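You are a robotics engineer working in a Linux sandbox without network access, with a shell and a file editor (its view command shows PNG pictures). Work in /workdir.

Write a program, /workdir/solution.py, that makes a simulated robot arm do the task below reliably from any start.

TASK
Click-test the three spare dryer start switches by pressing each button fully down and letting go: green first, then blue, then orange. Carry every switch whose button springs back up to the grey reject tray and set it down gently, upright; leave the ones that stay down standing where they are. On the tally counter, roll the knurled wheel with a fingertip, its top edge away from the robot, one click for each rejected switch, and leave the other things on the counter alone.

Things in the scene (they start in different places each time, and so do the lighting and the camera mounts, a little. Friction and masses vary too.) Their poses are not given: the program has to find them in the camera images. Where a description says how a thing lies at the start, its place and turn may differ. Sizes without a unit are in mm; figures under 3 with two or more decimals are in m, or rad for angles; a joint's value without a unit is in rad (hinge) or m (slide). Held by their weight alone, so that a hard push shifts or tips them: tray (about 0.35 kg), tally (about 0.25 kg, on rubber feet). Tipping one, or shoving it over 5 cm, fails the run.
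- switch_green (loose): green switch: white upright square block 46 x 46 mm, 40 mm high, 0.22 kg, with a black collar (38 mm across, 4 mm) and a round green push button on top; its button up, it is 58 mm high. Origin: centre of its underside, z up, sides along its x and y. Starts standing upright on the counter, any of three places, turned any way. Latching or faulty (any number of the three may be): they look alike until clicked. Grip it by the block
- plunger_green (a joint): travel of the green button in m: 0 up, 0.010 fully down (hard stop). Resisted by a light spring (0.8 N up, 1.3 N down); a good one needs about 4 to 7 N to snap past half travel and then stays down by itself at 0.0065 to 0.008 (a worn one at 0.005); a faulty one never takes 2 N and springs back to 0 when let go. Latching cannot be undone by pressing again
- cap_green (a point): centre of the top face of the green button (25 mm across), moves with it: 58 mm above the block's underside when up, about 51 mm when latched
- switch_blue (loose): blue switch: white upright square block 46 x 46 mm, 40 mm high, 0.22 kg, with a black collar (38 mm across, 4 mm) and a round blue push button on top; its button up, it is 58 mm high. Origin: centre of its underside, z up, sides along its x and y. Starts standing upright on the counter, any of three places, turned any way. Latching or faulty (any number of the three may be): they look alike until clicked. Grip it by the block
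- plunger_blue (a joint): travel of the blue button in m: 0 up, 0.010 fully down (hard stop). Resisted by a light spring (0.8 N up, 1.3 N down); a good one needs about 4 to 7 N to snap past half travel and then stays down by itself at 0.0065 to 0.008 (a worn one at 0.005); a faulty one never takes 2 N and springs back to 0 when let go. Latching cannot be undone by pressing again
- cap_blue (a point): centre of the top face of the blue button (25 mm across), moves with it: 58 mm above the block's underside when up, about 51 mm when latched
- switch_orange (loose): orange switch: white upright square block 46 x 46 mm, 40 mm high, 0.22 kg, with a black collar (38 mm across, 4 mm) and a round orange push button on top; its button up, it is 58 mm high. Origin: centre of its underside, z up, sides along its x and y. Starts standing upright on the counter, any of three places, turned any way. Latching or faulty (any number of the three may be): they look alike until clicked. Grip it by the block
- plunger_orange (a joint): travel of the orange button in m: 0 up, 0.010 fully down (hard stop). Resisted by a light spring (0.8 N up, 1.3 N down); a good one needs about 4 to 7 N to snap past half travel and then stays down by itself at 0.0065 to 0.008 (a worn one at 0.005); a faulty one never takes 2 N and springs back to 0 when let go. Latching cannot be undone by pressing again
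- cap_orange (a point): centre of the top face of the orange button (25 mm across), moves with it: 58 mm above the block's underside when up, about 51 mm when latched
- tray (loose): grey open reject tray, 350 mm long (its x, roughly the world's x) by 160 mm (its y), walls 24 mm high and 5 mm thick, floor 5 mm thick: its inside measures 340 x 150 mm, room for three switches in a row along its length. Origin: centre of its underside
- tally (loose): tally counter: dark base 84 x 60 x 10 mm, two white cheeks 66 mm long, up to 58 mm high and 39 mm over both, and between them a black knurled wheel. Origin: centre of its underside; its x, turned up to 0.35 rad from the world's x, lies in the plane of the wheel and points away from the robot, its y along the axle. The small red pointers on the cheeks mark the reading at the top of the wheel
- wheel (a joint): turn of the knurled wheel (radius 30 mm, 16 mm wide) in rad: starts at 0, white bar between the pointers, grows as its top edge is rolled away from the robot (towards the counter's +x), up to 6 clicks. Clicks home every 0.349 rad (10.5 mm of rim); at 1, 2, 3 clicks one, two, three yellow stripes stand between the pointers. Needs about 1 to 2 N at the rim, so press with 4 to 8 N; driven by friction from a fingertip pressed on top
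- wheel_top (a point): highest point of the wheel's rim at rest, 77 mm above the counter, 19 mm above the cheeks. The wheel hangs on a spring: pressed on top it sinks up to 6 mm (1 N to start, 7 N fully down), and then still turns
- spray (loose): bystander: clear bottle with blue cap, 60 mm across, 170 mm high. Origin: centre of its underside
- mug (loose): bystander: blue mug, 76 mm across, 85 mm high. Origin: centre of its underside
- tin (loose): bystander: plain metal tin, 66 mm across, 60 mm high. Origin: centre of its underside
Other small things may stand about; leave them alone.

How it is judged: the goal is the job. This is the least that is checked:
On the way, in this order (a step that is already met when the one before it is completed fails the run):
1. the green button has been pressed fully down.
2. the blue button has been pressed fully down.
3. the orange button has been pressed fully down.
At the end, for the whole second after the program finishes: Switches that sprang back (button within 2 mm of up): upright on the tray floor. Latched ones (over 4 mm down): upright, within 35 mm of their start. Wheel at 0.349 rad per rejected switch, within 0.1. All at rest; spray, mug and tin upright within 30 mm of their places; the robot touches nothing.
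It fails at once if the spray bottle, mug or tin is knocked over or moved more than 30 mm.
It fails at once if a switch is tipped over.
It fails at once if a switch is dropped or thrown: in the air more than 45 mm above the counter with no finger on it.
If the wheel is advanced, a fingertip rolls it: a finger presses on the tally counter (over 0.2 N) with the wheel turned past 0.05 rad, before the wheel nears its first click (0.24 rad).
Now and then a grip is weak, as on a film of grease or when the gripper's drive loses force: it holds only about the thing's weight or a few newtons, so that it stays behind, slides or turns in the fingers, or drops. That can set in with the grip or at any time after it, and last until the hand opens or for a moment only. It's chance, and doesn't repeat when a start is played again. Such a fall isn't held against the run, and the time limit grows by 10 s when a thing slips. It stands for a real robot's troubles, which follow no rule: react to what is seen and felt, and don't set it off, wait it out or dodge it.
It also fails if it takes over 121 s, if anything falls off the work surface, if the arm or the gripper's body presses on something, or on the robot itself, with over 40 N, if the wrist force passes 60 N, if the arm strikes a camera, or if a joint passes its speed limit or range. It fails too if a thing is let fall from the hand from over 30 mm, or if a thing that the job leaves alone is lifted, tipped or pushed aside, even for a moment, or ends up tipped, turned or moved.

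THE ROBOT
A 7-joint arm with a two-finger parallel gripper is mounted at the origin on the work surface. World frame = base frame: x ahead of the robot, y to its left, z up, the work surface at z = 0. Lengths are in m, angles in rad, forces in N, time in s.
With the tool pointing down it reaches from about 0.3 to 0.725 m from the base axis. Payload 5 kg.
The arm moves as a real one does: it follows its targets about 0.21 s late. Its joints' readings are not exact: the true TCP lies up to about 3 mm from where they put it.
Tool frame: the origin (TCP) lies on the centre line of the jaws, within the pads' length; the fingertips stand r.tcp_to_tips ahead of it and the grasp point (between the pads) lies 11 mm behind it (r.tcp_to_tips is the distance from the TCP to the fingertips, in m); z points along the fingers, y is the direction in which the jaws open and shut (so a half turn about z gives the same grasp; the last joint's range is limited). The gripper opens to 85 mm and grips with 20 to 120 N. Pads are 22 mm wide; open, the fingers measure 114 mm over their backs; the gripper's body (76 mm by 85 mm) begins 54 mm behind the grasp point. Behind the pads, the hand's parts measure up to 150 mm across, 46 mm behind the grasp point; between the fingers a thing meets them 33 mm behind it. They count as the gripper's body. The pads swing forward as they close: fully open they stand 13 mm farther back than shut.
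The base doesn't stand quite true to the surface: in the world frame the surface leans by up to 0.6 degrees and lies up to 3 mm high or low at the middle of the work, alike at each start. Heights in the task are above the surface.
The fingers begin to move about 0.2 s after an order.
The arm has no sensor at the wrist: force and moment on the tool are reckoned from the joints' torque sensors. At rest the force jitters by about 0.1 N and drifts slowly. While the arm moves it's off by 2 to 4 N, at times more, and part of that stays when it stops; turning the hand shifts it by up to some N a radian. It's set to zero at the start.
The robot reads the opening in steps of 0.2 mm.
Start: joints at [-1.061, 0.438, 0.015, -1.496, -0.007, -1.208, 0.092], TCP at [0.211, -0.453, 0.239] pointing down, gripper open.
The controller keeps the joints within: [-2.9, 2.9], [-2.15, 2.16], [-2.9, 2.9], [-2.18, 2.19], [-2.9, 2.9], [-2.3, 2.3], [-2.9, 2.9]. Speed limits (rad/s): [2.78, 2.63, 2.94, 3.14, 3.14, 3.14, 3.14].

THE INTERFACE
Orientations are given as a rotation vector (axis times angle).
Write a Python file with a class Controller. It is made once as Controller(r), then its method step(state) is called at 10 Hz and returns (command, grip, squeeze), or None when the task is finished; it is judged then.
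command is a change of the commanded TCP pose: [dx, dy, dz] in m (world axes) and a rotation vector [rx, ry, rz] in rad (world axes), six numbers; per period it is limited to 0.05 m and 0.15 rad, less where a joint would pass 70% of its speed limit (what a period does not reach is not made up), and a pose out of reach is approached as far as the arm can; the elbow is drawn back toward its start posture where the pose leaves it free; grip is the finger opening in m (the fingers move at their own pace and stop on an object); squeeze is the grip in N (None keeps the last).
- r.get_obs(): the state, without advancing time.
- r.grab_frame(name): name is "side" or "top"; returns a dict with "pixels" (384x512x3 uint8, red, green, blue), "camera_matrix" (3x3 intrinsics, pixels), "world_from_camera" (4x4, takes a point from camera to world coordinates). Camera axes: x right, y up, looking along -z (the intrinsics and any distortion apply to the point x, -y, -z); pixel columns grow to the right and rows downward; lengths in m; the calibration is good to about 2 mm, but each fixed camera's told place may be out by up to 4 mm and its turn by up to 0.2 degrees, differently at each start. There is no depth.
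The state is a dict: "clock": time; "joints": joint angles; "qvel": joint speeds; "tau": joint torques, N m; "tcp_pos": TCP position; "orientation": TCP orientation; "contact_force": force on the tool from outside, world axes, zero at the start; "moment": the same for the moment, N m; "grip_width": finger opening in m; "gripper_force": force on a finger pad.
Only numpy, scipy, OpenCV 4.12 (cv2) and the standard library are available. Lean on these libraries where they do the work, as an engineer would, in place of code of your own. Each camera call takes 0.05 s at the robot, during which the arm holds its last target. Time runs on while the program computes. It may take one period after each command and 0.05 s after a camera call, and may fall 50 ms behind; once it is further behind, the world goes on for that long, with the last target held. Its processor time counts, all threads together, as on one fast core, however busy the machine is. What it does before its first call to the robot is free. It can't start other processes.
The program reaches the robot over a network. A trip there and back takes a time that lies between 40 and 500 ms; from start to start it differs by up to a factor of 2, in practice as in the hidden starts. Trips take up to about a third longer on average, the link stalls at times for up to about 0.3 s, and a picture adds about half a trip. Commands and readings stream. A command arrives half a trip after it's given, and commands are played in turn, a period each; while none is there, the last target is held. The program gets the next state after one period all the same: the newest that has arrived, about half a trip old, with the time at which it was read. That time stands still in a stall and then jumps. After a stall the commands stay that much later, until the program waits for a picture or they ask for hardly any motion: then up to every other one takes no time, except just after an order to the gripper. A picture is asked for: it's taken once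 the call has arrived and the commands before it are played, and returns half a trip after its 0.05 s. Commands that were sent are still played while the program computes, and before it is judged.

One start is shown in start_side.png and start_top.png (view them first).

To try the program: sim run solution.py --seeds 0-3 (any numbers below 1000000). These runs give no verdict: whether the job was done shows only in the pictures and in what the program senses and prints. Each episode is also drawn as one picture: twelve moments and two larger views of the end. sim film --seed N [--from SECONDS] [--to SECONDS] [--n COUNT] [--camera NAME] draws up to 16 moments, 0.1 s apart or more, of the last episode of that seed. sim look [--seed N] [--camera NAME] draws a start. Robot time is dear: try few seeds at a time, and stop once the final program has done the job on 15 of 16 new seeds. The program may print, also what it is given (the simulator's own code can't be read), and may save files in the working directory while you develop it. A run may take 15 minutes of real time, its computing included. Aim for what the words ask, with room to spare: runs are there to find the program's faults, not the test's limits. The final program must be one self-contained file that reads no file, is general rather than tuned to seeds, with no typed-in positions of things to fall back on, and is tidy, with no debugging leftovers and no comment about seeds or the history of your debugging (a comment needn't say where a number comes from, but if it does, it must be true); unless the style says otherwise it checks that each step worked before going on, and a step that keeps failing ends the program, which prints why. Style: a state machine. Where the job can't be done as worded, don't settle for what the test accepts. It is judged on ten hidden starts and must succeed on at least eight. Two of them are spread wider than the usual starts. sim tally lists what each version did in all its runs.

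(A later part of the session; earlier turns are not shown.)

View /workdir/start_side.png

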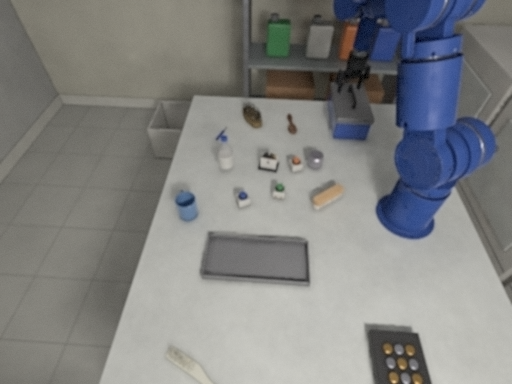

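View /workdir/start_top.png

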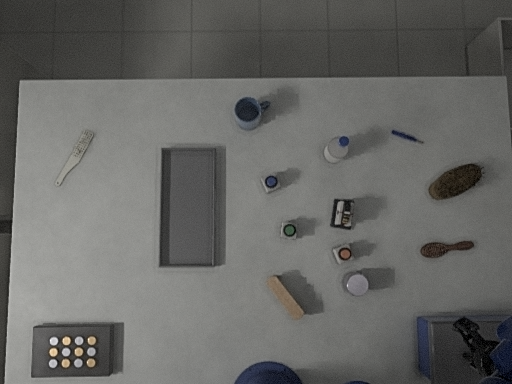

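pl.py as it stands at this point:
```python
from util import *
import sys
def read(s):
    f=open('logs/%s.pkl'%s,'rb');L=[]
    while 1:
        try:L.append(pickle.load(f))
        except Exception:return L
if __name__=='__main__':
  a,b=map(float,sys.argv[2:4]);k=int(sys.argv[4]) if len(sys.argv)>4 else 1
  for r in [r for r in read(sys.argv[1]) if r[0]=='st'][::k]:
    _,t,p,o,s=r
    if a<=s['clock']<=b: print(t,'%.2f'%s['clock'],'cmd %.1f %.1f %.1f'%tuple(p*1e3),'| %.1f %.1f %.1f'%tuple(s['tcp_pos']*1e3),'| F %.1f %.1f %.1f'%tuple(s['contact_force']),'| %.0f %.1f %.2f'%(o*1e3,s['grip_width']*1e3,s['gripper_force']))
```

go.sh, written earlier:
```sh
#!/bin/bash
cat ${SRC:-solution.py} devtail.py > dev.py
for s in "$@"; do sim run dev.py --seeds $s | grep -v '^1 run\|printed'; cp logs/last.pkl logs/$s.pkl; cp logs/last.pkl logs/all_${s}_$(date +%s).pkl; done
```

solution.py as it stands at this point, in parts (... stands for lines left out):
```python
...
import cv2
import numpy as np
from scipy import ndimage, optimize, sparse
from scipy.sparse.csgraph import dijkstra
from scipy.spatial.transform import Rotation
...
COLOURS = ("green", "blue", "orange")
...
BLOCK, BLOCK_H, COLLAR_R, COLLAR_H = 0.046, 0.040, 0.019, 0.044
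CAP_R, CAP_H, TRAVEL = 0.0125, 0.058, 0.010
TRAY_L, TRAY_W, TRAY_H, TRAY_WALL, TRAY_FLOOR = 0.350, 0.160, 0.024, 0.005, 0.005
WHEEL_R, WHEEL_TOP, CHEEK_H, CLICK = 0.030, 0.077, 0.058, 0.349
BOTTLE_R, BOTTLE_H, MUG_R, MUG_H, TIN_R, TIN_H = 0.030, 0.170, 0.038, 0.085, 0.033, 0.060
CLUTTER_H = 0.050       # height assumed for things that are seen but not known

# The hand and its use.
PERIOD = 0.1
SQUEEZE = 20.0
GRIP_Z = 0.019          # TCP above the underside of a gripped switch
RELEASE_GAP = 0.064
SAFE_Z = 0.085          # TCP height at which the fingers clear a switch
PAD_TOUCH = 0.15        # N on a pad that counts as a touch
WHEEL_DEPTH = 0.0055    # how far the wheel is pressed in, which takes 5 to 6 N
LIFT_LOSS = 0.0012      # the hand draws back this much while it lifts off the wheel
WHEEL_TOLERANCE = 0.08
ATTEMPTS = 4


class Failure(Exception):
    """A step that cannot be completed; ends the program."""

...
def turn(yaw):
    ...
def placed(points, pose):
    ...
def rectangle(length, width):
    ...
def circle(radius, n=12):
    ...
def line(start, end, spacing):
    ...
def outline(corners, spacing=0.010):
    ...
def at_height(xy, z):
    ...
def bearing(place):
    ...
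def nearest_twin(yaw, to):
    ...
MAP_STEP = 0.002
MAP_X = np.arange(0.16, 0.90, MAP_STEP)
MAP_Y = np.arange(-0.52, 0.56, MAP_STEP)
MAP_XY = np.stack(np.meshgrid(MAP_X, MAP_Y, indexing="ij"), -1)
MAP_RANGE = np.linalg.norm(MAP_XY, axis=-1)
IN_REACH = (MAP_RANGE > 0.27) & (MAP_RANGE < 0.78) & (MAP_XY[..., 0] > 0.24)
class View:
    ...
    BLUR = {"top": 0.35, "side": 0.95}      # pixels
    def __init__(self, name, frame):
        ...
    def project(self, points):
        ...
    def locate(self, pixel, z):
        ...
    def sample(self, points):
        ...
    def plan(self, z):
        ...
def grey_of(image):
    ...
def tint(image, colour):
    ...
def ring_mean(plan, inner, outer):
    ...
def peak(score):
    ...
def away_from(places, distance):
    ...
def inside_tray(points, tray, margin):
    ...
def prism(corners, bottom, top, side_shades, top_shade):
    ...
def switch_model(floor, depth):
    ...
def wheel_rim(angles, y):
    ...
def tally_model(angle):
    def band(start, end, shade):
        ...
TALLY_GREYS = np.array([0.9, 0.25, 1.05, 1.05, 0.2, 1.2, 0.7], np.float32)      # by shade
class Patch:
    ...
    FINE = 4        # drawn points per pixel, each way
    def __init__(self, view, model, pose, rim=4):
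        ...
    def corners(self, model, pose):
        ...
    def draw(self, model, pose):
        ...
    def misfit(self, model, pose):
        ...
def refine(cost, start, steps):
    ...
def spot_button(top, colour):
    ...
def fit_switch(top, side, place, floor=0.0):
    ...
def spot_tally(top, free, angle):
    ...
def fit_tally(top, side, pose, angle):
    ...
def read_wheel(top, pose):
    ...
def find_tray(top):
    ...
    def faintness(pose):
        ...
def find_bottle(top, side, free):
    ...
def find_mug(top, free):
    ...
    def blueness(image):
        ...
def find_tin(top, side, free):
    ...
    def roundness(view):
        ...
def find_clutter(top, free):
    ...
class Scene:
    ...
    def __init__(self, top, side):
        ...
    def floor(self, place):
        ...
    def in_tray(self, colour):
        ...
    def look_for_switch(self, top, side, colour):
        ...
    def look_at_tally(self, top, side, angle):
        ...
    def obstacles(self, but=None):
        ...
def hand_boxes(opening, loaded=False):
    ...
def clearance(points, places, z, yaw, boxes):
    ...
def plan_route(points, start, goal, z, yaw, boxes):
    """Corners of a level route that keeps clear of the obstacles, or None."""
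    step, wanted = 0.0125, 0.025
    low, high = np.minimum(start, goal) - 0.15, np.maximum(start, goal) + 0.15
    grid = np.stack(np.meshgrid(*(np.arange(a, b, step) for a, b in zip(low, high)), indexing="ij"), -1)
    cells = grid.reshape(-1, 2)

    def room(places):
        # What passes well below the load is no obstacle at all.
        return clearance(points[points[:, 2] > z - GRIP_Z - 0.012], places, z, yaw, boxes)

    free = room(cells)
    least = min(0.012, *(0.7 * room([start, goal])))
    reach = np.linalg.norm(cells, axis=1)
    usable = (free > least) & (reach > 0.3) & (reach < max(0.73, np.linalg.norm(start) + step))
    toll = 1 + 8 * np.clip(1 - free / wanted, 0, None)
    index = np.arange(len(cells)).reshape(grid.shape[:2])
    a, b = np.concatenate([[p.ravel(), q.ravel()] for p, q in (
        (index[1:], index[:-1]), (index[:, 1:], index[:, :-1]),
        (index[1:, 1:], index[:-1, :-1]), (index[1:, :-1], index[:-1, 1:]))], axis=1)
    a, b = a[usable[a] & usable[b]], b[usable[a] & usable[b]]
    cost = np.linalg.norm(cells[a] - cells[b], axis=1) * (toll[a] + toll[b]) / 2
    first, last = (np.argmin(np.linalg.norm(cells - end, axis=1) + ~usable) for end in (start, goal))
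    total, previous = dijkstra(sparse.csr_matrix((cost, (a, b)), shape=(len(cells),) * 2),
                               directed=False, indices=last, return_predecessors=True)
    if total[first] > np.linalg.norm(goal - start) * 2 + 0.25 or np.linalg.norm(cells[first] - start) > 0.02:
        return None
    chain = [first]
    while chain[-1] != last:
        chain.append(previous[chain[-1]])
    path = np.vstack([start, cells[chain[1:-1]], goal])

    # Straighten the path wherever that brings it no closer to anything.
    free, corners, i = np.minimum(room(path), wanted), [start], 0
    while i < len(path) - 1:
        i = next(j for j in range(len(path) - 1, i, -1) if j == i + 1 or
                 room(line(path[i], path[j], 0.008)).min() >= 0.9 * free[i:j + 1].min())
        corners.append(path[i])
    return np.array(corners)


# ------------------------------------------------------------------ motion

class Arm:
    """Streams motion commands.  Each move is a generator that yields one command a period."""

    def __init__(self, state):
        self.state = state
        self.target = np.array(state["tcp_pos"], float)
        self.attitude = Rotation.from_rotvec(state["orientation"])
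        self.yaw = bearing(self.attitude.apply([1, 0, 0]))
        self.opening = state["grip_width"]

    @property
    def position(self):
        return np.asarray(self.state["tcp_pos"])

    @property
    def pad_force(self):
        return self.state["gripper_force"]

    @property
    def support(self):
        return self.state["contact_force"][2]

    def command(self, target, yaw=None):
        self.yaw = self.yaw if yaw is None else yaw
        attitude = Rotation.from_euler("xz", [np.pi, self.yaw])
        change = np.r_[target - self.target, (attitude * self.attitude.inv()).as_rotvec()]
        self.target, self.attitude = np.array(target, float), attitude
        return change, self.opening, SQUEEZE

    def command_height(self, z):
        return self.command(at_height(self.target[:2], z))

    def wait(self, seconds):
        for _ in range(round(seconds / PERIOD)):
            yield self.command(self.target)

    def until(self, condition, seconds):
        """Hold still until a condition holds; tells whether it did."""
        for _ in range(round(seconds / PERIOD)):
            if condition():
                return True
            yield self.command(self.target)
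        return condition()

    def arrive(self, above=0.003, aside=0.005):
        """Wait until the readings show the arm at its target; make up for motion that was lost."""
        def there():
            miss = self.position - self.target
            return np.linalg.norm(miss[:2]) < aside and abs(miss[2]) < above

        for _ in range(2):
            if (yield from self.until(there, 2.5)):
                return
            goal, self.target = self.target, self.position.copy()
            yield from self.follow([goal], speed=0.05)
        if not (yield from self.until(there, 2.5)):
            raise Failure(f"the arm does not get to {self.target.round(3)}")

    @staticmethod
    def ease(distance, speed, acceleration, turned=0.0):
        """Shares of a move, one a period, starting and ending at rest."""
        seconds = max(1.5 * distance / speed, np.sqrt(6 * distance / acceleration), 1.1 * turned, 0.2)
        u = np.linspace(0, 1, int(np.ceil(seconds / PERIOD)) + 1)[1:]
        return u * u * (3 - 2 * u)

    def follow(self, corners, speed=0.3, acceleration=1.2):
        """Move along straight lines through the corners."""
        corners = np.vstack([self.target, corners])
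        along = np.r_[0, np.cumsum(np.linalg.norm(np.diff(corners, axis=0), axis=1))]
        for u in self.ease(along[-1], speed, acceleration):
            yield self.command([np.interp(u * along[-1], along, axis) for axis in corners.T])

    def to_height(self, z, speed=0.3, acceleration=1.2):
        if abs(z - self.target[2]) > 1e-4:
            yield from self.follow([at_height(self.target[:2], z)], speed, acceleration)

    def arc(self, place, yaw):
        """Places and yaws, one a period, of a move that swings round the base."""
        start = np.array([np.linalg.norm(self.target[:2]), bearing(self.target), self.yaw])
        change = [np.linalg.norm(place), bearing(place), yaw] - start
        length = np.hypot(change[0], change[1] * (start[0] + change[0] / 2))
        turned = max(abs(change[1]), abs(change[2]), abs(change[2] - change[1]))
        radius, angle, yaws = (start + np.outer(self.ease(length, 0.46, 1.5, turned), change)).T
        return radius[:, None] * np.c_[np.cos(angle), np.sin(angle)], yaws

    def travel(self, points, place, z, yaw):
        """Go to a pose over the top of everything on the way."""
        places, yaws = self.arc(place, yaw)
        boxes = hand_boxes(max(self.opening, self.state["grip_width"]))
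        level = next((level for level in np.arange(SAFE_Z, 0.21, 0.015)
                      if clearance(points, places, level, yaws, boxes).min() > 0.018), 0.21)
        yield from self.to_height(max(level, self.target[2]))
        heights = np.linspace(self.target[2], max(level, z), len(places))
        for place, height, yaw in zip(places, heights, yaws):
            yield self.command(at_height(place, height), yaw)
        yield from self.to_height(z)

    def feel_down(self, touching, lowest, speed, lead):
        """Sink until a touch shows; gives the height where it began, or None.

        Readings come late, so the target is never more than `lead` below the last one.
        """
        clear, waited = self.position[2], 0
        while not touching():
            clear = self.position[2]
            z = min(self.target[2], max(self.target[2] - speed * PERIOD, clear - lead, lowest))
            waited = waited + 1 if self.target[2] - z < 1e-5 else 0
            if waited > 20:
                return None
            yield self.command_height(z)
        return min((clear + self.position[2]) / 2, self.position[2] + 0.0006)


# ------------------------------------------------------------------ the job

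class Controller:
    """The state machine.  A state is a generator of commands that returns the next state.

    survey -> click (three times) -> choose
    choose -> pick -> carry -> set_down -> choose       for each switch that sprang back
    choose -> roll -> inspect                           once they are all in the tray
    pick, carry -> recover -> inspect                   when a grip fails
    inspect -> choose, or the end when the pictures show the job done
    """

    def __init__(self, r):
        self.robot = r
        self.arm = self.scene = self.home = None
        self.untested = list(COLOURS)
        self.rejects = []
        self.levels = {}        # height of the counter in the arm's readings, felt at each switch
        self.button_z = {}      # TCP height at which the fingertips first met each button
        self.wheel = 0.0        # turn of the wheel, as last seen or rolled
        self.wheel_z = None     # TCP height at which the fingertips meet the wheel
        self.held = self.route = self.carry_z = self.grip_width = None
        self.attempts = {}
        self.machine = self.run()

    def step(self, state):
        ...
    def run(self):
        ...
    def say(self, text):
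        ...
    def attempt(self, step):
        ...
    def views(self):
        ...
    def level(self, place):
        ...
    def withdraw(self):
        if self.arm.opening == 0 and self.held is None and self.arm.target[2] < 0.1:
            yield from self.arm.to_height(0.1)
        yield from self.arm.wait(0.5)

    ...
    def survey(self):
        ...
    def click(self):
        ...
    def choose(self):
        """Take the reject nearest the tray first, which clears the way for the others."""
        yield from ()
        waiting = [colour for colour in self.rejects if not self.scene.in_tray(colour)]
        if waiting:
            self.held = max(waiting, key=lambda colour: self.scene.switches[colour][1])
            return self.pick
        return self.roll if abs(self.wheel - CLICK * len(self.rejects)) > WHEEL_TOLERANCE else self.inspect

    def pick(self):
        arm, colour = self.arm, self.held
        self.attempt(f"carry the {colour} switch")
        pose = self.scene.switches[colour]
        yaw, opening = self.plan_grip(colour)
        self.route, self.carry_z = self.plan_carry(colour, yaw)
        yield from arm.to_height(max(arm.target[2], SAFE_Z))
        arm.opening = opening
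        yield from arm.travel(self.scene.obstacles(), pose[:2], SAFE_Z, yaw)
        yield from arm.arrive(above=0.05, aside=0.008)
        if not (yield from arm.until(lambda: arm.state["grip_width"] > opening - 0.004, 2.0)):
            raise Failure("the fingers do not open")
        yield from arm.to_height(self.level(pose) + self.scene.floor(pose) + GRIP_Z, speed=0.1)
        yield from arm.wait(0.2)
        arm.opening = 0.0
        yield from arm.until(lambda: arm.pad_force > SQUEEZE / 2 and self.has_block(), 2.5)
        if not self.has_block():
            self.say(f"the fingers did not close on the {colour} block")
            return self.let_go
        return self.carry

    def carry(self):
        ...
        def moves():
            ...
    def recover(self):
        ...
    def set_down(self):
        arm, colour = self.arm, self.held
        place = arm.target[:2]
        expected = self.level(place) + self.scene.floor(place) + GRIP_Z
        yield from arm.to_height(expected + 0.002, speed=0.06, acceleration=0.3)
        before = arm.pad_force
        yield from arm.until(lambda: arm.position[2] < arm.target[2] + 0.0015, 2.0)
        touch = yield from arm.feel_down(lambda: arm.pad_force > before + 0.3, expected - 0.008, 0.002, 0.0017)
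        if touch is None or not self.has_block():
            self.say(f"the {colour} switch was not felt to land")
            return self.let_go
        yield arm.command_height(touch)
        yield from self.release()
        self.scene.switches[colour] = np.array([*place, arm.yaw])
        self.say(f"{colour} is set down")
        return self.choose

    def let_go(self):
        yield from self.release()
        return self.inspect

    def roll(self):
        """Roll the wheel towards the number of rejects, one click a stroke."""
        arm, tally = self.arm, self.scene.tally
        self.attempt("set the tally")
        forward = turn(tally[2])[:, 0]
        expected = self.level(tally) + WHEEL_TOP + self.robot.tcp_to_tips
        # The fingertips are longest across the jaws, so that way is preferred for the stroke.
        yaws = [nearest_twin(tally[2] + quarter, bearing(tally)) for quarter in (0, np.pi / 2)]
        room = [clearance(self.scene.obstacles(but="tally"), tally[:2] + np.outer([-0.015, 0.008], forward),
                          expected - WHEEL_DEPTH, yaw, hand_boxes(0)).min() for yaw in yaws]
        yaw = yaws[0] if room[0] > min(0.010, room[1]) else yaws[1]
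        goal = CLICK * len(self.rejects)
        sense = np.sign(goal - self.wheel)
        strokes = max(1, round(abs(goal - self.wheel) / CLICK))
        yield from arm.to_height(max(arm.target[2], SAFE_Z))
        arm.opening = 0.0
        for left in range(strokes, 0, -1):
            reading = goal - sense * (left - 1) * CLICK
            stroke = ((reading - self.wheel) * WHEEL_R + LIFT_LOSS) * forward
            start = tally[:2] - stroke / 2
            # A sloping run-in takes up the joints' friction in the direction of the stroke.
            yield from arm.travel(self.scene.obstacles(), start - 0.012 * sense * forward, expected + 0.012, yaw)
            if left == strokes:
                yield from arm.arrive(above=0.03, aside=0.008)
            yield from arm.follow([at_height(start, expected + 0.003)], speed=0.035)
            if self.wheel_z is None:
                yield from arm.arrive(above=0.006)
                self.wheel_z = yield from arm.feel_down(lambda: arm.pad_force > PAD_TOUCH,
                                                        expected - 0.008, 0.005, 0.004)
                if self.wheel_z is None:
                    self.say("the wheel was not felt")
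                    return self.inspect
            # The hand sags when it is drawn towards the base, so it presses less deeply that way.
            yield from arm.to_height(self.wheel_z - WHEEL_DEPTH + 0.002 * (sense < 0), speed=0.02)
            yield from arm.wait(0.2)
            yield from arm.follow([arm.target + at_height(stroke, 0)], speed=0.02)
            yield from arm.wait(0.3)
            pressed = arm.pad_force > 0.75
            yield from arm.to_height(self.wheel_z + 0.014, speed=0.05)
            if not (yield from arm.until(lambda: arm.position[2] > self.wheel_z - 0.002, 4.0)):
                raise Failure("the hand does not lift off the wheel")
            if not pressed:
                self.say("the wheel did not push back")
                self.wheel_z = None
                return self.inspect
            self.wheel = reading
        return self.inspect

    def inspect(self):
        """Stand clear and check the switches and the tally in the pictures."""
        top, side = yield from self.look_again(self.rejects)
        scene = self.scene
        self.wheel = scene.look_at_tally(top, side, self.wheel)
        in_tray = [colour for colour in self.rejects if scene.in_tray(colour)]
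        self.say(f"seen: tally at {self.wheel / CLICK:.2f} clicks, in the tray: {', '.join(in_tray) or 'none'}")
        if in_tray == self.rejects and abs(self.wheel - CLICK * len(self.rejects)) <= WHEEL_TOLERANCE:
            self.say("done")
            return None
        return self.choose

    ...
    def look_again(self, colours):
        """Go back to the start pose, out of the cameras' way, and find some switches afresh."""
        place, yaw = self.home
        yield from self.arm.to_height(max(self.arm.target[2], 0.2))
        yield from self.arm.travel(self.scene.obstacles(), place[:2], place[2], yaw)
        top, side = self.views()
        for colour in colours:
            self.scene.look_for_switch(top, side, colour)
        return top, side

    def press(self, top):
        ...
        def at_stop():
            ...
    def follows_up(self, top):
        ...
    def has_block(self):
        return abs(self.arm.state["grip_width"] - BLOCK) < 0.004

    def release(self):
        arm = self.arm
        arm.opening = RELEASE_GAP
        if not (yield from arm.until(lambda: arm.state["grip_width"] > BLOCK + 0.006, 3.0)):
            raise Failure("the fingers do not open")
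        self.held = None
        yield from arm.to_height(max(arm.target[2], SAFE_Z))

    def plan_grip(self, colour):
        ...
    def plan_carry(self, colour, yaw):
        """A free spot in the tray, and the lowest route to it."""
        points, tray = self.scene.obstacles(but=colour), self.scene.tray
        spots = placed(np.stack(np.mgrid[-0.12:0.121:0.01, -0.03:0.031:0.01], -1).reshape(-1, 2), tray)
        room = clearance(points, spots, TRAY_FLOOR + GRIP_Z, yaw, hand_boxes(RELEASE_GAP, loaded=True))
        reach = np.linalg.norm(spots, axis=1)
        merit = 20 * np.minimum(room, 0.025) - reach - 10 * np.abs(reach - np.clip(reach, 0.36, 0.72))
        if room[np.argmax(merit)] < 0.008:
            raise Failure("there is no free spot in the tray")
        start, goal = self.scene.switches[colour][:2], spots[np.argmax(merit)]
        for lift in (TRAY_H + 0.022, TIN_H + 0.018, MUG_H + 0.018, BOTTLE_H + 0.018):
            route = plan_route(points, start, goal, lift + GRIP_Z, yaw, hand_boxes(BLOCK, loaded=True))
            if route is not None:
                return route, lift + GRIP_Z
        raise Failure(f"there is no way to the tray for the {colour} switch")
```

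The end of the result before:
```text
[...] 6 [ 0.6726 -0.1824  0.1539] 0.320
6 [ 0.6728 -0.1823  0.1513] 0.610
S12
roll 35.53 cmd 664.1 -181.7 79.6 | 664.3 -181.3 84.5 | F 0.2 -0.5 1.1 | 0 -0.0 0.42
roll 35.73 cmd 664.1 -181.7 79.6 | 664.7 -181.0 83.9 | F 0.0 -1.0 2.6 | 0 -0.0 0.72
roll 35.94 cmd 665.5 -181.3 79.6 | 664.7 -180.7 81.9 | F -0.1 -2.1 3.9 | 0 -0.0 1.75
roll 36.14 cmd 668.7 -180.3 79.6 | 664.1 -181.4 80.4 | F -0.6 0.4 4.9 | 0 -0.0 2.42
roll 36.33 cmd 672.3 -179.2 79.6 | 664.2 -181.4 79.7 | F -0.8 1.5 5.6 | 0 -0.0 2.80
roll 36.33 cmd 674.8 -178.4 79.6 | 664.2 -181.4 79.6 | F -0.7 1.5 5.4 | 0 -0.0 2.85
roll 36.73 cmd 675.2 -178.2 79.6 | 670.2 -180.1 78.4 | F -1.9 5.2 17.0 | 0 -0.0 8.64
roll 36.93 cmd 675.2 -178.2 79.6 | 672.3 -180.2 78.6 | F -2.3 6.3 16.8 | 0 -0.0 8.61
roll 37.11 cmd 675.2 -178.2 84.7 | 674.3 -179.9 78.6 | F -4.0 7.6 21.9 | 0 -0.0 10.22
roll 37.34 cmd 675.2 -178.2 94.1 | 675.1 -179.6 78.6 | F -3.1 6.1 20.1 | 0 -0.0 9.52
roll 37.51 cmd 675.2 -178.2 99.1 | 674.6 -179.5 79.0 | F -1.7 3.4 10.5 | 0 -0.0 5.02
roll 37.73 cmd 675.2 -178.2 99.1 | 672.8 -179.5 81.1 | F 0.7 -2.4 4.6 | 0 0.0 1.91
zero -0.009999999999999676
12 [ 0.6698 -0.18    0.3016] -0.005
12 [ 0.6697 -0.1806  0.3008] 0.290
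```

```bash
cd /workdir; python3 pl.py 4 0 130 1 | awk '$15>22' | head -20; cat > pg.py <<'E'
from pl import *
import itertools
for s in sys.argv[1:]:
    R=[r for r in read(s) if r[0]=='st']
    for k,g in itertools.groupby(R,key=lambda r:r[1]):
        g=list(g);pf=np.array([r[4]['gripper_force'] for r in g]);w=np.array([r[4]['grip_width'] for r in g])*1e3;F=np.array([np.linalg.norm(r[4]['contact_force']) for r in g])
        print(s,k,'%.1f +%.1f'%(g[0][4]['clock'],g[-1][4]['clock']-g[0][4]['clock']),'Fmax %.0f'%F.max(),('pad first %s rest %.2f..%.2f w %.1f..%.1f'%(pf[:5].round(2),pf[5:].min(),pf[5:].max(),w.min(),w.max())) if k=='carry' and len(pf)>6 else '')
E
python3 pg.py 2 4 6 12 3
```

```text
carry 25.23 cmd 563.7 -44.6 25.3 | 564.1 -45.0 18.8 | F -4.2 4.4 23.5 | 0 45.7 22.47
carry 25.32 cmd 563.7 -44.6 32.6 | 564.2 -45.1 18.8 | F -6.4 4.5 27.4 | 0 45.7 22.99
carry 25.43 cmd 563.7 -44.6 41.1 | 564.2 -45.1 18.8 | F -6.8 3.8 31.4 | 0 45.7 23.49
carry 25.53 cmd 563.7 -44.6 49.5 | 564.4 -45.1 18.8 | F -6.6 4.9 34.6 | 0 45.7 23.79
carry 25.59 cmd 563.7 -44.6 56.9 | 564.4 -45.2 18.8 | F -8.9 5.2 38.2 | 0 45.7 24.27
carry 25.73 cmd 563.7 -44.6 62.1 | 564.5 -45.2 18.8 | F -8.3 4.8 42.2 | 0 45.7 24.75
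set_down 31.83 cmd 532.6 207.7 24.1 | 533.0 207.5 24.0 | F -2.4 2.9 22.2 | 0 45.7 23.35
set_down 31.91 cmd 532.6 207.7 24.1 | 533.0 207.5 24.0 | F -2.8 3.1 24.6 | 64 45.7 23.68
set_down 32.00 cmd 532.6 207.7 24.1 | 533.0 207.5 24.0 | F -2.8 3.2 24.6 | 64 45.7 23.72
set_down 32.07 cmd 532.6 207.7 24.1 | 533.0 207.5 24.0 | F -2.9 3.1 24.7 | 64 45.7 23.74
set_down 32.17 cmd 532.6 207.7 24.1 | 533.0 207.5 24.0 | F -3.1 3.0 24.6 | 64 45.7 23.77
set_down 32.33 cmd 532.6 207.7 24.1 | 533.0 207.5 24.0 | F -3.1 3.2 24.4 | 64 45.7 23.79
set_down 32.42 cmd 532.6 207.7 24.1 | 533.0 207.5 24.0 | F -3.1 3.2 24.3 | 64 45.7 23.80
set_down 32.49 cmd 532.6 207.7 24.1 | 533.0 207.5 24.0 | F -3.1 3.2 24.3 | 64 45.7 23.80
 62.52 cmd 210.5 -453.1 238.8 | 294.4 -442.1 227.1 | F 2.8 -0.5 0.1 | 0 0.0 0.00
2 click 0.0 +21.9 Fmax 9 
2 pick 22.1 +5.7 Fmax 3 
2 carry 27.9 +3.4 Fmax 5 pad first [21.09 21.51 21.1  21.1  21.1 ] rest 21.08..21.10 w 45.7..45.7
2 set_down 31.3 +4.8 Fmax 17 
2 pick 36.2 +4.2 Fmax 4 
2 carry 40.6 +3.5 Fmax 5 pad first [20.89 20.9  20.9  20.9  20.89] rest 20.89..20.91 w 45.7..45.7
2 set_down 44.1 +4.8 Fmax 21 
2 roll 49.0 +12.8 Fmax 17 
2 inspect 61.9 +1.8 Fmax 4 
2 roll 63.8 +6.2 Fmax 12 
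2 inspect 70.1 +1.8 Fmax 2 
2  72.0 +0.0 Fmax 0 
4 click 0.0 +21.1 Fmax 12 
4 pick 21.2 +3.8 Fmax 3 
4 carry 25.1 +3.0 Fmax 43 pad first [22.04 22.47 22.99 23.49 23.79] rest 20.91..24.75 w 45.7..45.7
4 set_down 28.2 +4.9 Fmax 25 
4 pick 33.2 +5.0 Fmax 5 
4 carry 38.2 +4.4 Fmax 5 pad first [21.01 21.01 21.   21.   21.  ] rest 20.98..21.00 w 45.7..45.7
4 set_down 42.7 +4.1 Fmax 12 
4 roll 47.0 +12.8 Fmax 14 
4 inspect 59.9 +2.5 Fmax 6 
4  62.5 +0.0 Fmax 3 
6 click 0.0 +19.0 Fmax 11 
6 pick 19.1 +5.4 Fmax 8 
6 carry 24.6 +2.8 Fmax 12 pad first [21.82 21.17 21.39 21.96 21.47] rest 20.74..20.86 w 45.7..45.7
6 set_down 27.5 +4.4 Fmax 31 
6 pick 32.0 +4.7 Fmax 7 
6 carry 36.8 +3.3 Fmax 13 pad first [20.03 21.53 20.84 20.85 20.85] rest 20.85..20.87 w 45.7..45.7
6 set_down 40.2 +5.8 Fmax 13 
6 roll 46.1 +7.0 Fmax 7 
6 inspect 53.2 +2.8 Fmax 3 
6 roll 56.1 +8.7 Fmax 17 
6 inspect 64.9 +2.8 Fmax 3 
6  67.8 +0.0 Fmax 2 
12 click 0.0 +20.0 Fmax 9 
12 pick 20.1 +3.7 Fmax 3 
12 carry 23.9 +2.5 Fmax 17 pad first [21.82 20.67 21.2  21.19 20.88] rest 20.89..20.91 w 45.7..45.7
12 set_down 26.5 +4.0 Fmax 13 
12 roll 30.6 +7.1 Fmax 24 
12 inspect 37.8 +2.6 Fmax 2 
12  40.5 +0.0 Fmax 2 
3 click 0.0 +21.6 Fmax 7 
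3 pick 21.7 +5.0 Fmax 5 
3 carry 26.8 +2.6 Fmax 18 pad first [21.23 20.41 20.7  20.84 20.78] rest 20.82..20.86 w 45.7..45.7
3 set_down 29.5 +4.4 Fmax 26 
3 pick 34.0 +4.2 Fmax 5 
3 carry 38.4 +4.0 Fmax 32 pad first [15.1  23.54 23.93 24.24 24.75] rest 21.38..25.56 w 45.7..45.7
3 set_down 42.5 +4.4 Fmax 23 
3 roll 47.0 +9.0 Fmax 5 
3 inspect 56.1 +1.8 Fmax 4 
3  58.0 +0.0 Fmax 2
```

```bash
cd /workdir; python3 pl.py 4 23.8 26.4 1; python3 pl.py 3 37.3 39.8 1;  python3 pl.py 6 28 31.6 1
```

```text
pick 23.82 cmd 563.7 -44.6 19.6 | 564.8 -45.0 72.6 | F 1.2 0.9 1.3 | 78 78.0 0.00
pick 23.93 cmd 563.7 -44.6 18.1 | 563.8 -45.0 63.3 | F -0.0 0.7 -0.6 | 78 78.0 0.00
pick 24.02 cmd 563.7 -44.6 18.1 | 563.7 -44.9 54.5 | F 1.6 0.6 0.4 | 78 78.0 0.00
pick 24.12 cmd 563.7 -44.6 18.1 | 563.7 -44.9 45.7 | F 1.9 -0.4 0.6 | 78 78.0 0.00
pick 24.23 cmd 563.7 -44.6 18.1 | 563.6 -45.0 37.3 | F 0.3 1.3 0.2 | 0 78.0 0.00
pick 24.33 cmd 563.7 -44.6 18.1 | 563.4 -44.9 29.5 | F 0.2 2.0 -1.4 | 0 78.0 0.00
pick 24.43 cmd 563.7 -44.6 18.1 | 563.4 -45.0 24.0 | F 1.0 0.5 0.6 | 0 78.0 0.00
pick 24.54 cmd 563.7 -44.6 18.1 | 563.4 -45.0 20.5 | F 1.7 1.1 0.2 | 0 78.0 0.00
pick 24.64 cmd 563.7 -44.6 18.1 | 563.6 -45.0 19.5 | F 1.9 1.2 0.6 | 0 78.0 0.00
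pick 24.71 cmd 563.7 -44.6 18.1 | 563.9 -44.9 19.3 | F 1.8 1.6 1.1 | 0 78.0 0.00
pick 24.80 cmd 563.7 -44.6 18.1 | 564.0 -45.0 19.2 | F 1.9 1.6 0.3 | 0 78.0 0.00
pick 24.90 cmd 563.7 -44.6 18.1 | 564.0 -45.0 19.0 | F 1.6 1.6 0.1 | 0 66.5 0.00
pick 25.02 cmd 563.7 -44.6 18.1 | 563.9 -45.0 18.8 | F 1.1 1.5 0.5 | 0 48.0 0.00
carry 25.13 cmd 563.7 -44.6 20.1 | 564.1 -45.0 18.9 | F -2.2 3.8 19.8 | 0 45.7 22.04
carry 25.23 cmd 563.7 -44.6 25.3 | 564.1 -45.0 18.8 | F -4.2 4.4 23.5 | 0 45.7 22.47
carry 25.32 cmd 563.7 -44.6 32.6 | 564.2 -45.1 18.8 | F -6.4 4.5 27.4 | 0 45.7 22.99
carry 25.43 cmd 563.7 -44.6 41.1 | 564.2 -45.1 18.8 | F -6.8 3.8 31.4 | 0 45.7 23.49
carry 25.53 cmd 563.7 -44.6 49.5 | 564.4 -45.1 18.8 | F -6.6 4.9 34.6 | 0 45.7 23.79
carry 25.59 cmd 563.7 -44.6 56.9 | 564.4 -45.2 18.8 | F -8.9 5.2 38.2 | 0 45.7 24.27
carry 25.73 cmd 563.7 -44.6 62.1 | 564.5 -45.2 18.8 | F -8.3 4.8 42.2 | 0 45.7 24.75
carry 25.83 cmd 563.7 -44.6 64.1 | 564.8 -45.1 19.1 | F 2.2 1.1 -3.0 | 0 45.7 20.91
carry 25.93 cmd 563.7 -44.6 64.1 | 562.6 -44.7 22.1 | F 0.8 3.2 -4.7 | 0 45.7 20.92
carry 25.98 cmd 563.7 -44.6 64.1 | 561.4 -44.7 25.5 | F 0.7 1.6 -3.5 | 0 45.7 20.92
carry 26.09 cmd 563.7 -44.6 64.1 | 560.5 -44.8 36.1 | F 1.9 0.8 -1.3 | 0 45.7 20.92
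carry 26.19 cmd 563.7 -44.6 64.1 | 561.0 -45.0 46.4 | F 1.6 0.5 -4.2 | 0 45.7 20.91
carry 26.34 cmd 563.3 -41.8 64.1 | 563.8 -44.8 58.4 | F 0.1 1.5 -3.4 | 0 45.7 20.92
pick 37.30 cmd 635.1 -70.9 18.4 | 635.2 -71.2 63.3 | F -0.7 -0.8 -0.9 | 78 78.0 0.00
pick 37.41 cmd 635.1 -70.9 18.4 | 634.8 -71.2 54.2 | F -1.2 -0.9 -1.7 | 78 78.0 0.00
pick 37.48 cmd 635.1 -70.9 18.4 | 635.1 -71.2 48.9 | F -0.9 -1.4 -1.4 | 78 78.0 0.00
pick 37.58 cmd 635.1 -70.9 18.4 | 635.3 -71.2 40.6 | F -2.1 -0.5 -2.0 | 0 78.0 0.00
pick 37.63 cmd 635.1 -70.9 18.4 | 635.2 -71.2 35.7 | F 0.1 -0.6 -1.8 | 0 78.0 0.00
pick 37.73 cmd 635.1 -70.9 18.4 | 634.9 -71.2 28.7 | F -2.0 -2.3 -1.3 | 0 78.0 0.00
pick 37.91 cmd 635.1 -70.9 18.4 | 634.7 -71.2 20.6 | F -2.8 0.5 -1.5 | 0 78.0 0.00
pick 37.97 cmd 635.1 -70.9 18.4 | 634.9 -71.2 19.9 | F -2.8 -0.4 -1.5 | 0 78.0 0.00
pick 38.03 cmd 635.1 -70.9 18.4 | 635.2 -71.2 19.7 | F -3.3 -0.5 -1.2 | 0 78.0 0.00
pick 38.18 cmd 635.1 -70.9 18.4 | 635.4 -71.2 19.4 | F -2.7 -1.5 -1.6 | 0 75.6 0.00
pick 38.26 cmd 635.1 -70.9 18.4 | 635.3 -71.2 19.2 | F -2.5 -2.1 -1.1 | 0 65.3 0.00
carry 38.39 cmd 635.1 -70.9 20.7 | 635.2 -71.2 19.0 | F -1.4 -1.7 18.3 | 0 45.7 15.10
carry 38.50 cmd 635.1 -70.9 26.4 | 635.3 -71.2 19.0 | F -5.6 -0.3 13.9 | 0 45.7 23.54
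carry 38.61 cmd 635.1 -70.9 34.2 | 635.4 -71.3 19.0 | F -6.2 0.1 16.7 | 0 45.7 23.93
carry 38.68 cmd 635.1 -70.9 42.7 | 635.5 -71.3 19.0 | F -6.4 0.3 19.6 | 0 45.7 24.24
carry 38.81 cmd 635.1 -70.9 50.5 | 635.6 -71.4 19.0 | F -7.5 0.7 23.4 | 0 45.7 24.75
carry 38.90 cmd 635.1 -70.9 56.2 | 635.7 -71.4 19.0 | F -8.3 0.9 26.3 | 0 45.7 25.11
carry 39.00 cmd 635.1 -70.9 58.4 | 635.9 -71.5 19.0 | F -9.4 1.0 30.8 | 0 45.7 25.56
carry 39.10 cmd 635.1 -70.9 58.4 | 636.2 -71.3 19.5 | F -0.3 -1.6 -3.6 | 0 45.7 21.38
carry 39.19 cmd 635.1 -70.9 58.4 | 633.7 -70.8 23.0 | F -2.0 -1.3 -5.3 | 0 45.7 21.39
carry 39.30 cmd 635.1 -70.9 58.4 | 632.4 -70.9 32.7 | F -1.7 -1.7 -2.7 | 0 45.7 21.40
carry 39.41 cmd 635.1 -70.9 58.4 | 632.5 -71.2 43.9 | F -1.5 -1.6 -3.7 | 0 45.7 21.41
carry 39.50 cmd 634.5 -69.2 58.4 | 634.5 -71.5 52.0 | F -1.9 -0.4 -3.8 | 0 45.7 21.41
carry 39.57 cmd 632.5 -64.5 58.4 | 635.5 -71.5 55.7 | F -2.7 -1.7 -2.2 | 0 45.7 21.41
carry 39.71 cmd 629.4 -56.8 58.4 | 635.1 -71.3 57.7 | F -1.9 -2.0 -3.2 | 0 45.7 21.42
carry 39.78 cmd 625.3 -46.6 58.4 | 634.7 -71.1 57.7 | F -2.1 -2.0 -3.2 | 0 45.7 21.42
set_down 28.02 cmd 428.9 209.8 39.1 | 430.0 208.7 66.1 | F -4.5 -4.7 -2.1 | 0 45.7 20.85
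set_down 28.11 cmd 428.9 209.8 33.7 | 430.4 209.3 66.2 | F -4.9 -5.2 -1.4 | 0 45.7 20.85
set_down 28.24 cmd 428.9 209.8 29.3 | 431.1 210.3 63.4 | F -4.8 -2.9 -0.9 | 0 45.7 20.86
set_down 28.33 cmd 428.9 209.8 26.3 | 430.9 210.4 58.5 | F -2.9 -3.7 -1.4 | 0 45.7 20.86
set_down 28.45 cmd 428.9 209.8 25.2 | 429.4 209.7 50.7 | F -4.6 -3.8 -2.2 | 0 45.7 20.86
set_down 28.53 cmd 428.9 209.8 25.2 | 428.9 209.4 45.4 | F -4.1 -5.2 -1.3 | 0 45.7 20.86
set_down 28.64 cmd 428.9 209.8 25.2 | 428.9 209.4 39.4 | F -4.3 -5.1 -2.8 | 0 45.7 20.86
set_down 28.72 cmd 428.9 209.8 25.2 | 428.9 209.4 35.6 | F -5.0 -5.5 -3.6 | 0 45.7 20.86
set_down 28.79 cmd 428.9 209.8 25.2 | 428.9 209.4 32.3 | F -2.9 -4.5 -0.8 | 0 45.7 20.86
set_down 28.87 cmd 428.9 209.8 25.2 | 428.8 209.3 29.6 | F -4.7 -5.1 -1.8 | 0 45.7 20.86
set_down 29.04 cmd 428.9 209.8 25.0 | 428.6 209.2 26.4 | F -4.6 -5.2 -2.1 | 0 45.7 20.86
set_down 29.14 cmd 428.9 209.8 24.8 | 428.5 209.2 26.0 | F -4.5 -5.9 -2.4 | 0 45.7 20.86
set_down 29.19 cmd 428.9 209.8 24.6 | 428.4 209.0 25.9 | F -4.3 -5.8 -2.3 | 0 45.7 20.86
set_down 29.28 cmd 428.9 209.8 24.4 | 428.1 208.9 25.7 | F -4.9 -5.6 -2.1 | 0 45.7 20.86
set_down 29.44 cmd 428.9 209.8 24.2 | 427.5 208.5 25.3 | F -4.4 -4.4 -1.9 | 0 45.7 20.86
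set_down 29.51 cmd 428.9 209.8 24.0 | 427.1 208.4 25.1 | F -4.1 -4.8 -2.0 | 0 45.7 20.86
set_down 29.62 cmd 428.9 209.8 23.8 | 427.0 208.3 24.8 | F -3.0 -4.0 -3.0 | 0 45.7 20.86
set_down 29.74 cmd 428.9 209.8 23.6 | 428.1 208.9 25.0 | F -3.5 -5.7 -1.6 | 0 45.7 20.86
set_down 29.82 cmd 428.9 209.8 23.4 | 428.5 209.1 25.0 | F -4.0 -5.1 -0.8 | 0 45.7 20.86
set_down 29.93 cmd 428.9 209.8 23.2 | 428.5 209.1 24.9 | F -4.9 -4.6 -0.7 | 0 45.7 20.86
set_down 30.04 cmd 428.9 209.8 23.0 | 428.7 209.2 24.7 | F -4.2 -4.0 -1.0 | 0 45.7 20.86
set_down 30.10 cmd 428.9 209.8 22.9 | 429.1 209.5 24.6 | F -4.2 -4.2 -1.6 | 0 45.7 20.86
set_down 30.23 cmd 428.9 209.8 22.7 | 429.1 209.5 24.4 | F -4.5 -4.6 -1.8 | 0 45.7 20.86
set_down 30.35 cmd 428.9 209.8 22.5 | 429.0 209.5 24.1 | F -4.0 -5.6 -2.1 | 0 45.7 20.86
set_down 30.40 cmd 428.9 209.8 22.3 | 429.0 209.4 24.0 | F -4.4 -5.4 -1.6 | 0 45.7 20.86
set_down 30.55 cmd 428.9 209.8 22.1 | 428.8 209.4 23.7 | F -4.2 -4.8 -1.5 | 0 45.7 20.86
set_down 30.62 cmd 428.9 209.8 21.9 | 428.8 209.3 23.6 | F -4.5 -4.0 0.1 | 0 45.7 21.09
set_down 30.74 cmd 428.9 209.8 23.6 | 428.8 209.3 23.6 | F -7.4 -4.4 9.6 | 0 45.7 22.03
set_down 30.84 cmd 428.9 209.8 23.6 | 428.8 209.3 23.5 | F -8.7 -4.5 14.2 | 64 45.7 22.56
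set_down 30.84 cmd 428.9 209.8 23.6 | 428.8 209.3 23.5 | F -8.7 -4.5 14.2 | 64 45.7 22.56
set_down 30.98 cmd 428.9 209.8 23.6 | 428.8 209.3 23.5 | F -11.6 -4.5 22.8 | 64 45.7 23.55
set_down 31.12 cmd 428.9 209.8 23.6 | 429.0 209.3 23.5 | F -12.4 -4.4 27.9 | 64 45.7 24.19
set_down 31.23 cmd 428.9 209.8 23.6 | 429.1 209.3 23.5 | F -8.9 -5.0 14.5 | 64 45.7 22.69
set_down 31.32 cmd 428.9 209.8 23.6 | 429.1 209.3 23.6 | F -6.4 -5.1 4.6 | 64 45.7 21.44
set_down 31.43 cmd 428.9 209.8 28.1 | 429.3 209.5 23.7 | F -5.2 -4.2 0.3 | 64 54.0 0.00
set_down 31.54 cmd 428.9 209.8 39.5 | 429.5 209.7 23.9 | F -5.7 -4.7 0.3 | 64 64.0 0.00
```

```bash
cd /workdir; python3 - <<'E'
s=open('solution.py').read()
def rep(a,b):
    global s
    assert s.count(a)==1,a
    s=s.replace(a,b)
def sec(a,b,new):
    i=s.index(a);rep(s[i:s.index(b,i)],new)
rep("WHEEL_DEPTH = 0.0055    # how far the wheel is pressed in, which takes 5 to 6 N","WHEEL_DEPTH = 0.0051    # how far the wheel is pressed in, which takes about 5 N")
rep("LIFT_LOSS = 0.0012 ","LIFT_LOSS = 0.0027 ")
rep("WHEEL_TOLERANCE = 0.08","WHEEL_TOLERANCE = 0.07")
rep("RELEASE_GAP = 0.064\n","""GRIP_GAP = 0.042        # wider than the collar, so that a lost switch is not caught by its top
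RELEASE_GAP = 0.064
MOST_SLIP = 0.026       # a block that has slid further than this has left the pads
""")
sec("    def arc(self","    def feel_down",'''    def travel(self, points, place, z, yaw):
        """Swing round the base to a pose, over the top of the obstacles on the way."""
        start = np.array([np.linalg.norm(self.target[:2]), bearing(self.target), self.yaw])
        change = [np.linalg.norm(place), bearing(place), yaw] - start
        length = np.hypot(change[0], change[1] * (start[0] + change[0] / 2))
        turned = max(abs(change[1]), abs(change[2]), abs(change[2] - change[1]))
        shares = self.ease(np.hypot(length, 2 * (z - self.target[2])), 0.45, 1.5, turned)
        radii, angles, yaws = (start + np.outer(shares, change)).T
        places = radii[:, None] * np.c_[np.cos(angles), np.sin(angles)]
        boxes = hand_boxes(max(self.opening, self.state["grip_width"]))
        level = next((level for level in np.arange(SAFE_Z, 0.21, 0.015)
                      if clearance(points, places, level, yaws, boxes).min() > 0.018), 0.21)
        yield from self.to_height(max(level, self.target[2]))
        # Any further height is gained early on the way, and given up late.
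        climb = max(level, z) - self.target[2]
        heights = self.target[2] + climb * (1 - (1 - shares) ** 2 if climb > 0 else shares ** 2)
        for place, height, yaw in zip(places, heights, yaws):
            yield self.command(at_height(place, height), yaw)
        yield from self.to_height(z)

''')
rep('''        yield from self.arm.to_height(max(self.arm.target[2], 0.2))
        yield from self.arm.travel(self.scene.obstacles(), place[:2], place[2], yaw)
''','''        yield from self.arm.to_height(max(self.arm.target[2], 0.12))
        yield from self.arm.travel(self.scene.obstacles(), place[:2], place[2], yaw)
''')
sec("        yield from arm.to_height(self.level(pose) + self.scene.floor(pose) + GRIP_Z","    def roll(self):",'''        ground = self.level(pose) + self.scene.floor(pose)
        yield from arm.to_height(ground + GRIP_Z - 0.0015, speed=0.1)
        yield from arm.wait(0.1)
        # The pads swing forward as they close, so the hand eases up to keep the load off the counter.
        arm.opening = GRIP_GAP
        yield from arm.to_height(ground + GRIP_Z + 0.002, speed=0.012)
        if not (yield from arm.until(lambda: arm.pad_force > SQUEEZE / 2 and self.has_block(), 2.5)):
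            self.say(f"the fingers did not get a firm grip on the {colour} block")
            return self.let_go
        self.grip = Grip(arm.position[2] - ground, arm.position[2])
        return self.carry

    def carry(self):
        """Lift the switch and take it along its route, watching the grip all the way."""
        arm = self.arm
        z = self.level(self.route[0]) + self.carry_z

        def moves():
            yield from arm.to_height(z, speed=0.1, acceleration=0.5)
            yield from arm.arrive(above=0.012, aside=0.01)
            for corner in self.route[1:]:
                yield from arm.follow([at_height(corner, z)], speed=0.22, acceleration=0.8)
            yield from arm.arrive(above=0.01, aside=0.015)

        for command in moves():
            yield command
            self.grip.note(arm)
            if not self.has_block():
                return self.lost
        return self.set_down

    def set_down(self):
        """Lower the switch until the tray takes its weight; feel all the way if it may hang low."""
        arm, colour, grip = self.arm, self.colour, self.grip
        place = arm.target[:2]
        landing = self.level(place) + self.scene.floor(place) + grip.height

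        def lower(z):
            yield from arm.to_height(z, speed=0.06, acceleration=0.3)
            yield from arm.until(lambda: arm.position[2] < z + 0.0015, 2.0)

        wary = grip.disturbed
        if wary:
            self.say(f"the {colour} switch may have slid in the fingers")
        pad, support = arm.pad_force, arm.support
        for command in lower(min(arm.target[2], landing + 0.002 + MOST_SLIP * wary)):
            yield command
            if not self.has_block():
                return self.lost
            if arm.support > support + 10:
                break
            pad = arm.pad_force

        def landed():
            load = arm.support - support
            return load > 6 or (load > 1.5 and arm.pad_force > pad + 0.2) or not self.has_block()

        touch = None
        if wary:
            touch = yield from arm.feel_down(landed, landing + 0.002, 0.003, 0.0022, patience=0)
        if touch is None:
            touch = yield from arm.feel_down(landed, landing - 0.006, 0.0017, 0.0016)
        if not self.has_block():
            return self.lost
        if touch is None:
            self.say(f"the {colour} switch was not felt to land")
            return self.let_go
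        yield arm.command_height(touch + 0.001)
        yield from self.release()
        self.scene.switches[colour] = np.array([*place, arm.yaw])
        self.say(f"{colour} is set down")
        return self.choose

    def lost(self):
        """Get the empty fingers away from the fallen switch."""
        self.say(f"the {self.colour} switch slipped out of the fingers")
        yield from self.arm.to_height(max(self.arm.target[2], SAFE_Z + 0.015), acceleration=3.0)
        return self.inspect

    def let_go(self):
        yield from self.release()
        return self.inspect

''')
rep('''    def feel_down(self, touching, lowest, speed, lead):''','''    def feel_down(self, touching, lowest, speed, lead, patience=2.0):''')
rep('''            if waited > 20:
                return None
''','''            if waited * PERIOD > (patience if z <= lowest else 3.0):
                return None
''')
rep('''        Readings come late, so the target is never more than `lead` below the last one.
''','''        Readings come late, so the target is never more than `lead` below the last one,
        and at the `lowest` height it waits for them for `patience` seconds.
''')
rep('''# ------------------------------------------------------------------ the job
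''','''# ------------------------------------------------------------------ the job

class Grip:
    """How a switch hangs in the fingers.  The pad force stays very steady unless it slides."""

    def __init__(self, height, z):
        self.height = height            # TCP above the switch's underside
        self.airborne_z = z + 0.003
        self.forces = []

    def note(self, arm):
        if arm.position[2] > self.airborne_z:
            self.forces.append(arm.pad_force)

    @property
    def disturbed(self):
        return not self.forces or np.ptp(self.forces) > 0.08

''')
rep('''    pick, carry -> recover -> inspect                   when a grip fails
''','''    pick, carry, set_down -> lost or let_go -> inspect  when a grip fails
''')
rep("self.held = self.route = self.carry_z = self.grip_width = None","self.colour = self.route = self.carry_z = self.grip = None      # of the switch in hand")
rep("self.held = max(","self.colour = max(")
rep("arm, colour = self.arm, self.held","arm, colour = self.arm, self.colour")
rep("        self.held = None\n","")
rep("self.arm.opening == 0 and self.held is None and self.arm.target[2] < 0.1","not self.has_block() and self.arm.target[2] < 0.1")
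rep("- BLOCK) < 0.004","- BLOCK) < 0.0025")
rep('''            yield from arm.travel(self.scene.obstacles(), start - 0.012 * sense * forward, expected + 0.012, yaw)
            if left == strokes:
                yield from arm.arrive(above=0.03, aside=0.008)
''','''            run_in = start - 0.012 * sense * forward
            if left == strokes:
                yield from arm.travel(self.scene.obstacles(), run_in, expected + 0.012, yaw)
                yield from arm.arrive(above=0.03, aside=0.008)
            else:
                yield from arm.follow([at_height(run_in, expected + 0.012)], speed=0.1)
''')
rep("pressed = arm.pad_force > 0.75","pressed = yield from arm.until(lambda: arm.pad_force > 0.75, 0.6)")
rep("for lift in (TRAY_H + 0.022,","for lift in (TRAY_H + MOST_SLIP,")
rep("merit = 20 * np.minimum(room, 0.025)","merit = 20 * np.minimum(room, 0.022)")
rep("yield from self.look_again(self.rejects)","yield from self.look_again(COLOURS)")
open('solution.py','w').write(s)
E
./go.sh 10 13 15 16; python3 pg.py 10 13 15 16 | grep -E "carry|set_d|roll"
```

```text
seed 10: ran (51.14 s, 1.35 s of it while the program computed)
  peaks (forces smoothed over 0.04 s; joint_speed as a share of its limit): {'wrist_N': 18.33, 'joint_speed': 0.38}
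      9.4 s  green sprang back
     15.6 s  blue latched
     21.4 s  orange latched
     37.7 s  green is set down
     48.0 s  seen: tally at 0.89 clicks, in the tray: green
     48.0 s  done
seed 10 drawn, picture: /workdir/pics/film_33_10.png
seed 13: ran (77.44 s, 1.02 s of it while the program computed)
  peaks (forces smoothed over 0.04 s; joint_speed as a share of its limit): {'wrist_N': 13.33, 'joint_speed': 0.39}
      8.3 s  green sprang back
     14.0 s  blue sprang back
     20.2 s  orange latched
     33.7 s  blue is set down
     44.7 s  the green switch may have slid in the fingers
     60.8 s  green is set down
     74.6 s  seen: tally at 1.92 clicks, in the tray: green, blue
     74.6 s  done
seed 13 drawn, picture: /workdir/pics/film_34_13.png
seed 15: ran (26.49 s, 0.78 s of it while the program computed)
  peaks (forces smoothed over 0.04 s; joint_speed as a share of its limit): {'wrist_N': 11.98, 'joint_speed': 0.37}
      9.5 s  green latched
     15.0 s  blue latched
     20.9 s  orange latched
     23.9 s  seen: tally at 0.01 clicks, in the tray: none
     23.9 s  done
seed 15 drawn, picture: /workdir/pics/film_35_15.png
seed 16: ran (71.91 s, 1.77 s of it while the program computed)
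  peaks (forces smoothed over 0.04 s; joint_speed as a share of its limit): {'wrist_N': 24.37, 'joint_speed': 0.44}
      9.3 s  green sprang back
     16.1 s  blue latched
     22.1 s  orange sprang back
     27.1 s  the orange switch slipped out of the fingers
     30.1 s  seen: tally at 0.00 clicks, in the tray: none
     44.1 s  orange is set down
     56.2 s  green is set down
     69.2 s  seen: tally at 1.85 clicks, in the tray: green, orange
     69.2 s  done
seed 16 drawn, picture: /workdir/pics/film_36_16.png
10 carry 26.4 +5.2 Fmax 5 pad first [21.09 21.09 21.09 21.09 21.09] rest 21.06..21.09 w 45.7..45.7
10 set_down 31.8 +5.8 Fmax 21 
10 roll 37.7 +8.3 Fmax 11 
13 carry 23.9 +4.7 Fmax 10 pad first [20.34 19.94 20.11 20.77 20.78] rest 20.78..20.81 w 45.7..45.7
13 set_down 28.7 +4.9 Fmax 15 
13 carry 38.9 +5.7 Fmax 6 pad first [20.69 28.54 28.45 28.45 28.45] rest 27.95..28.45 w 45.5..46.0
13 set_down 44.7 +16.0 Fmax 6 
13 roll 60.8 +11.5 Fmax 15 
16 carry 26.0 +0.9 Fmax 5 pad first [20.37 21.25 21.25 21.25 21.25] rest 20.72..21.25 w 45.4..45.7
16 carry 36.0 +2.7 Fmax 5 pad first [20.79 20.89 20.89 20.89 20.89] rest 20.89..20.93 w 45.7..45.7
16 set_down 38.8 +5.2 Fmax 18 
16 carry 48.0 +3.3 Fmax 5 pad first [20.18 20.94 20.95 20.96 20.96] rest 20.96..20.98 w 45.7..45.7
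16 set_down 51.4 +4.7 Fmax 13 
16 roll 56.2 +11.1 Fmax 12
```

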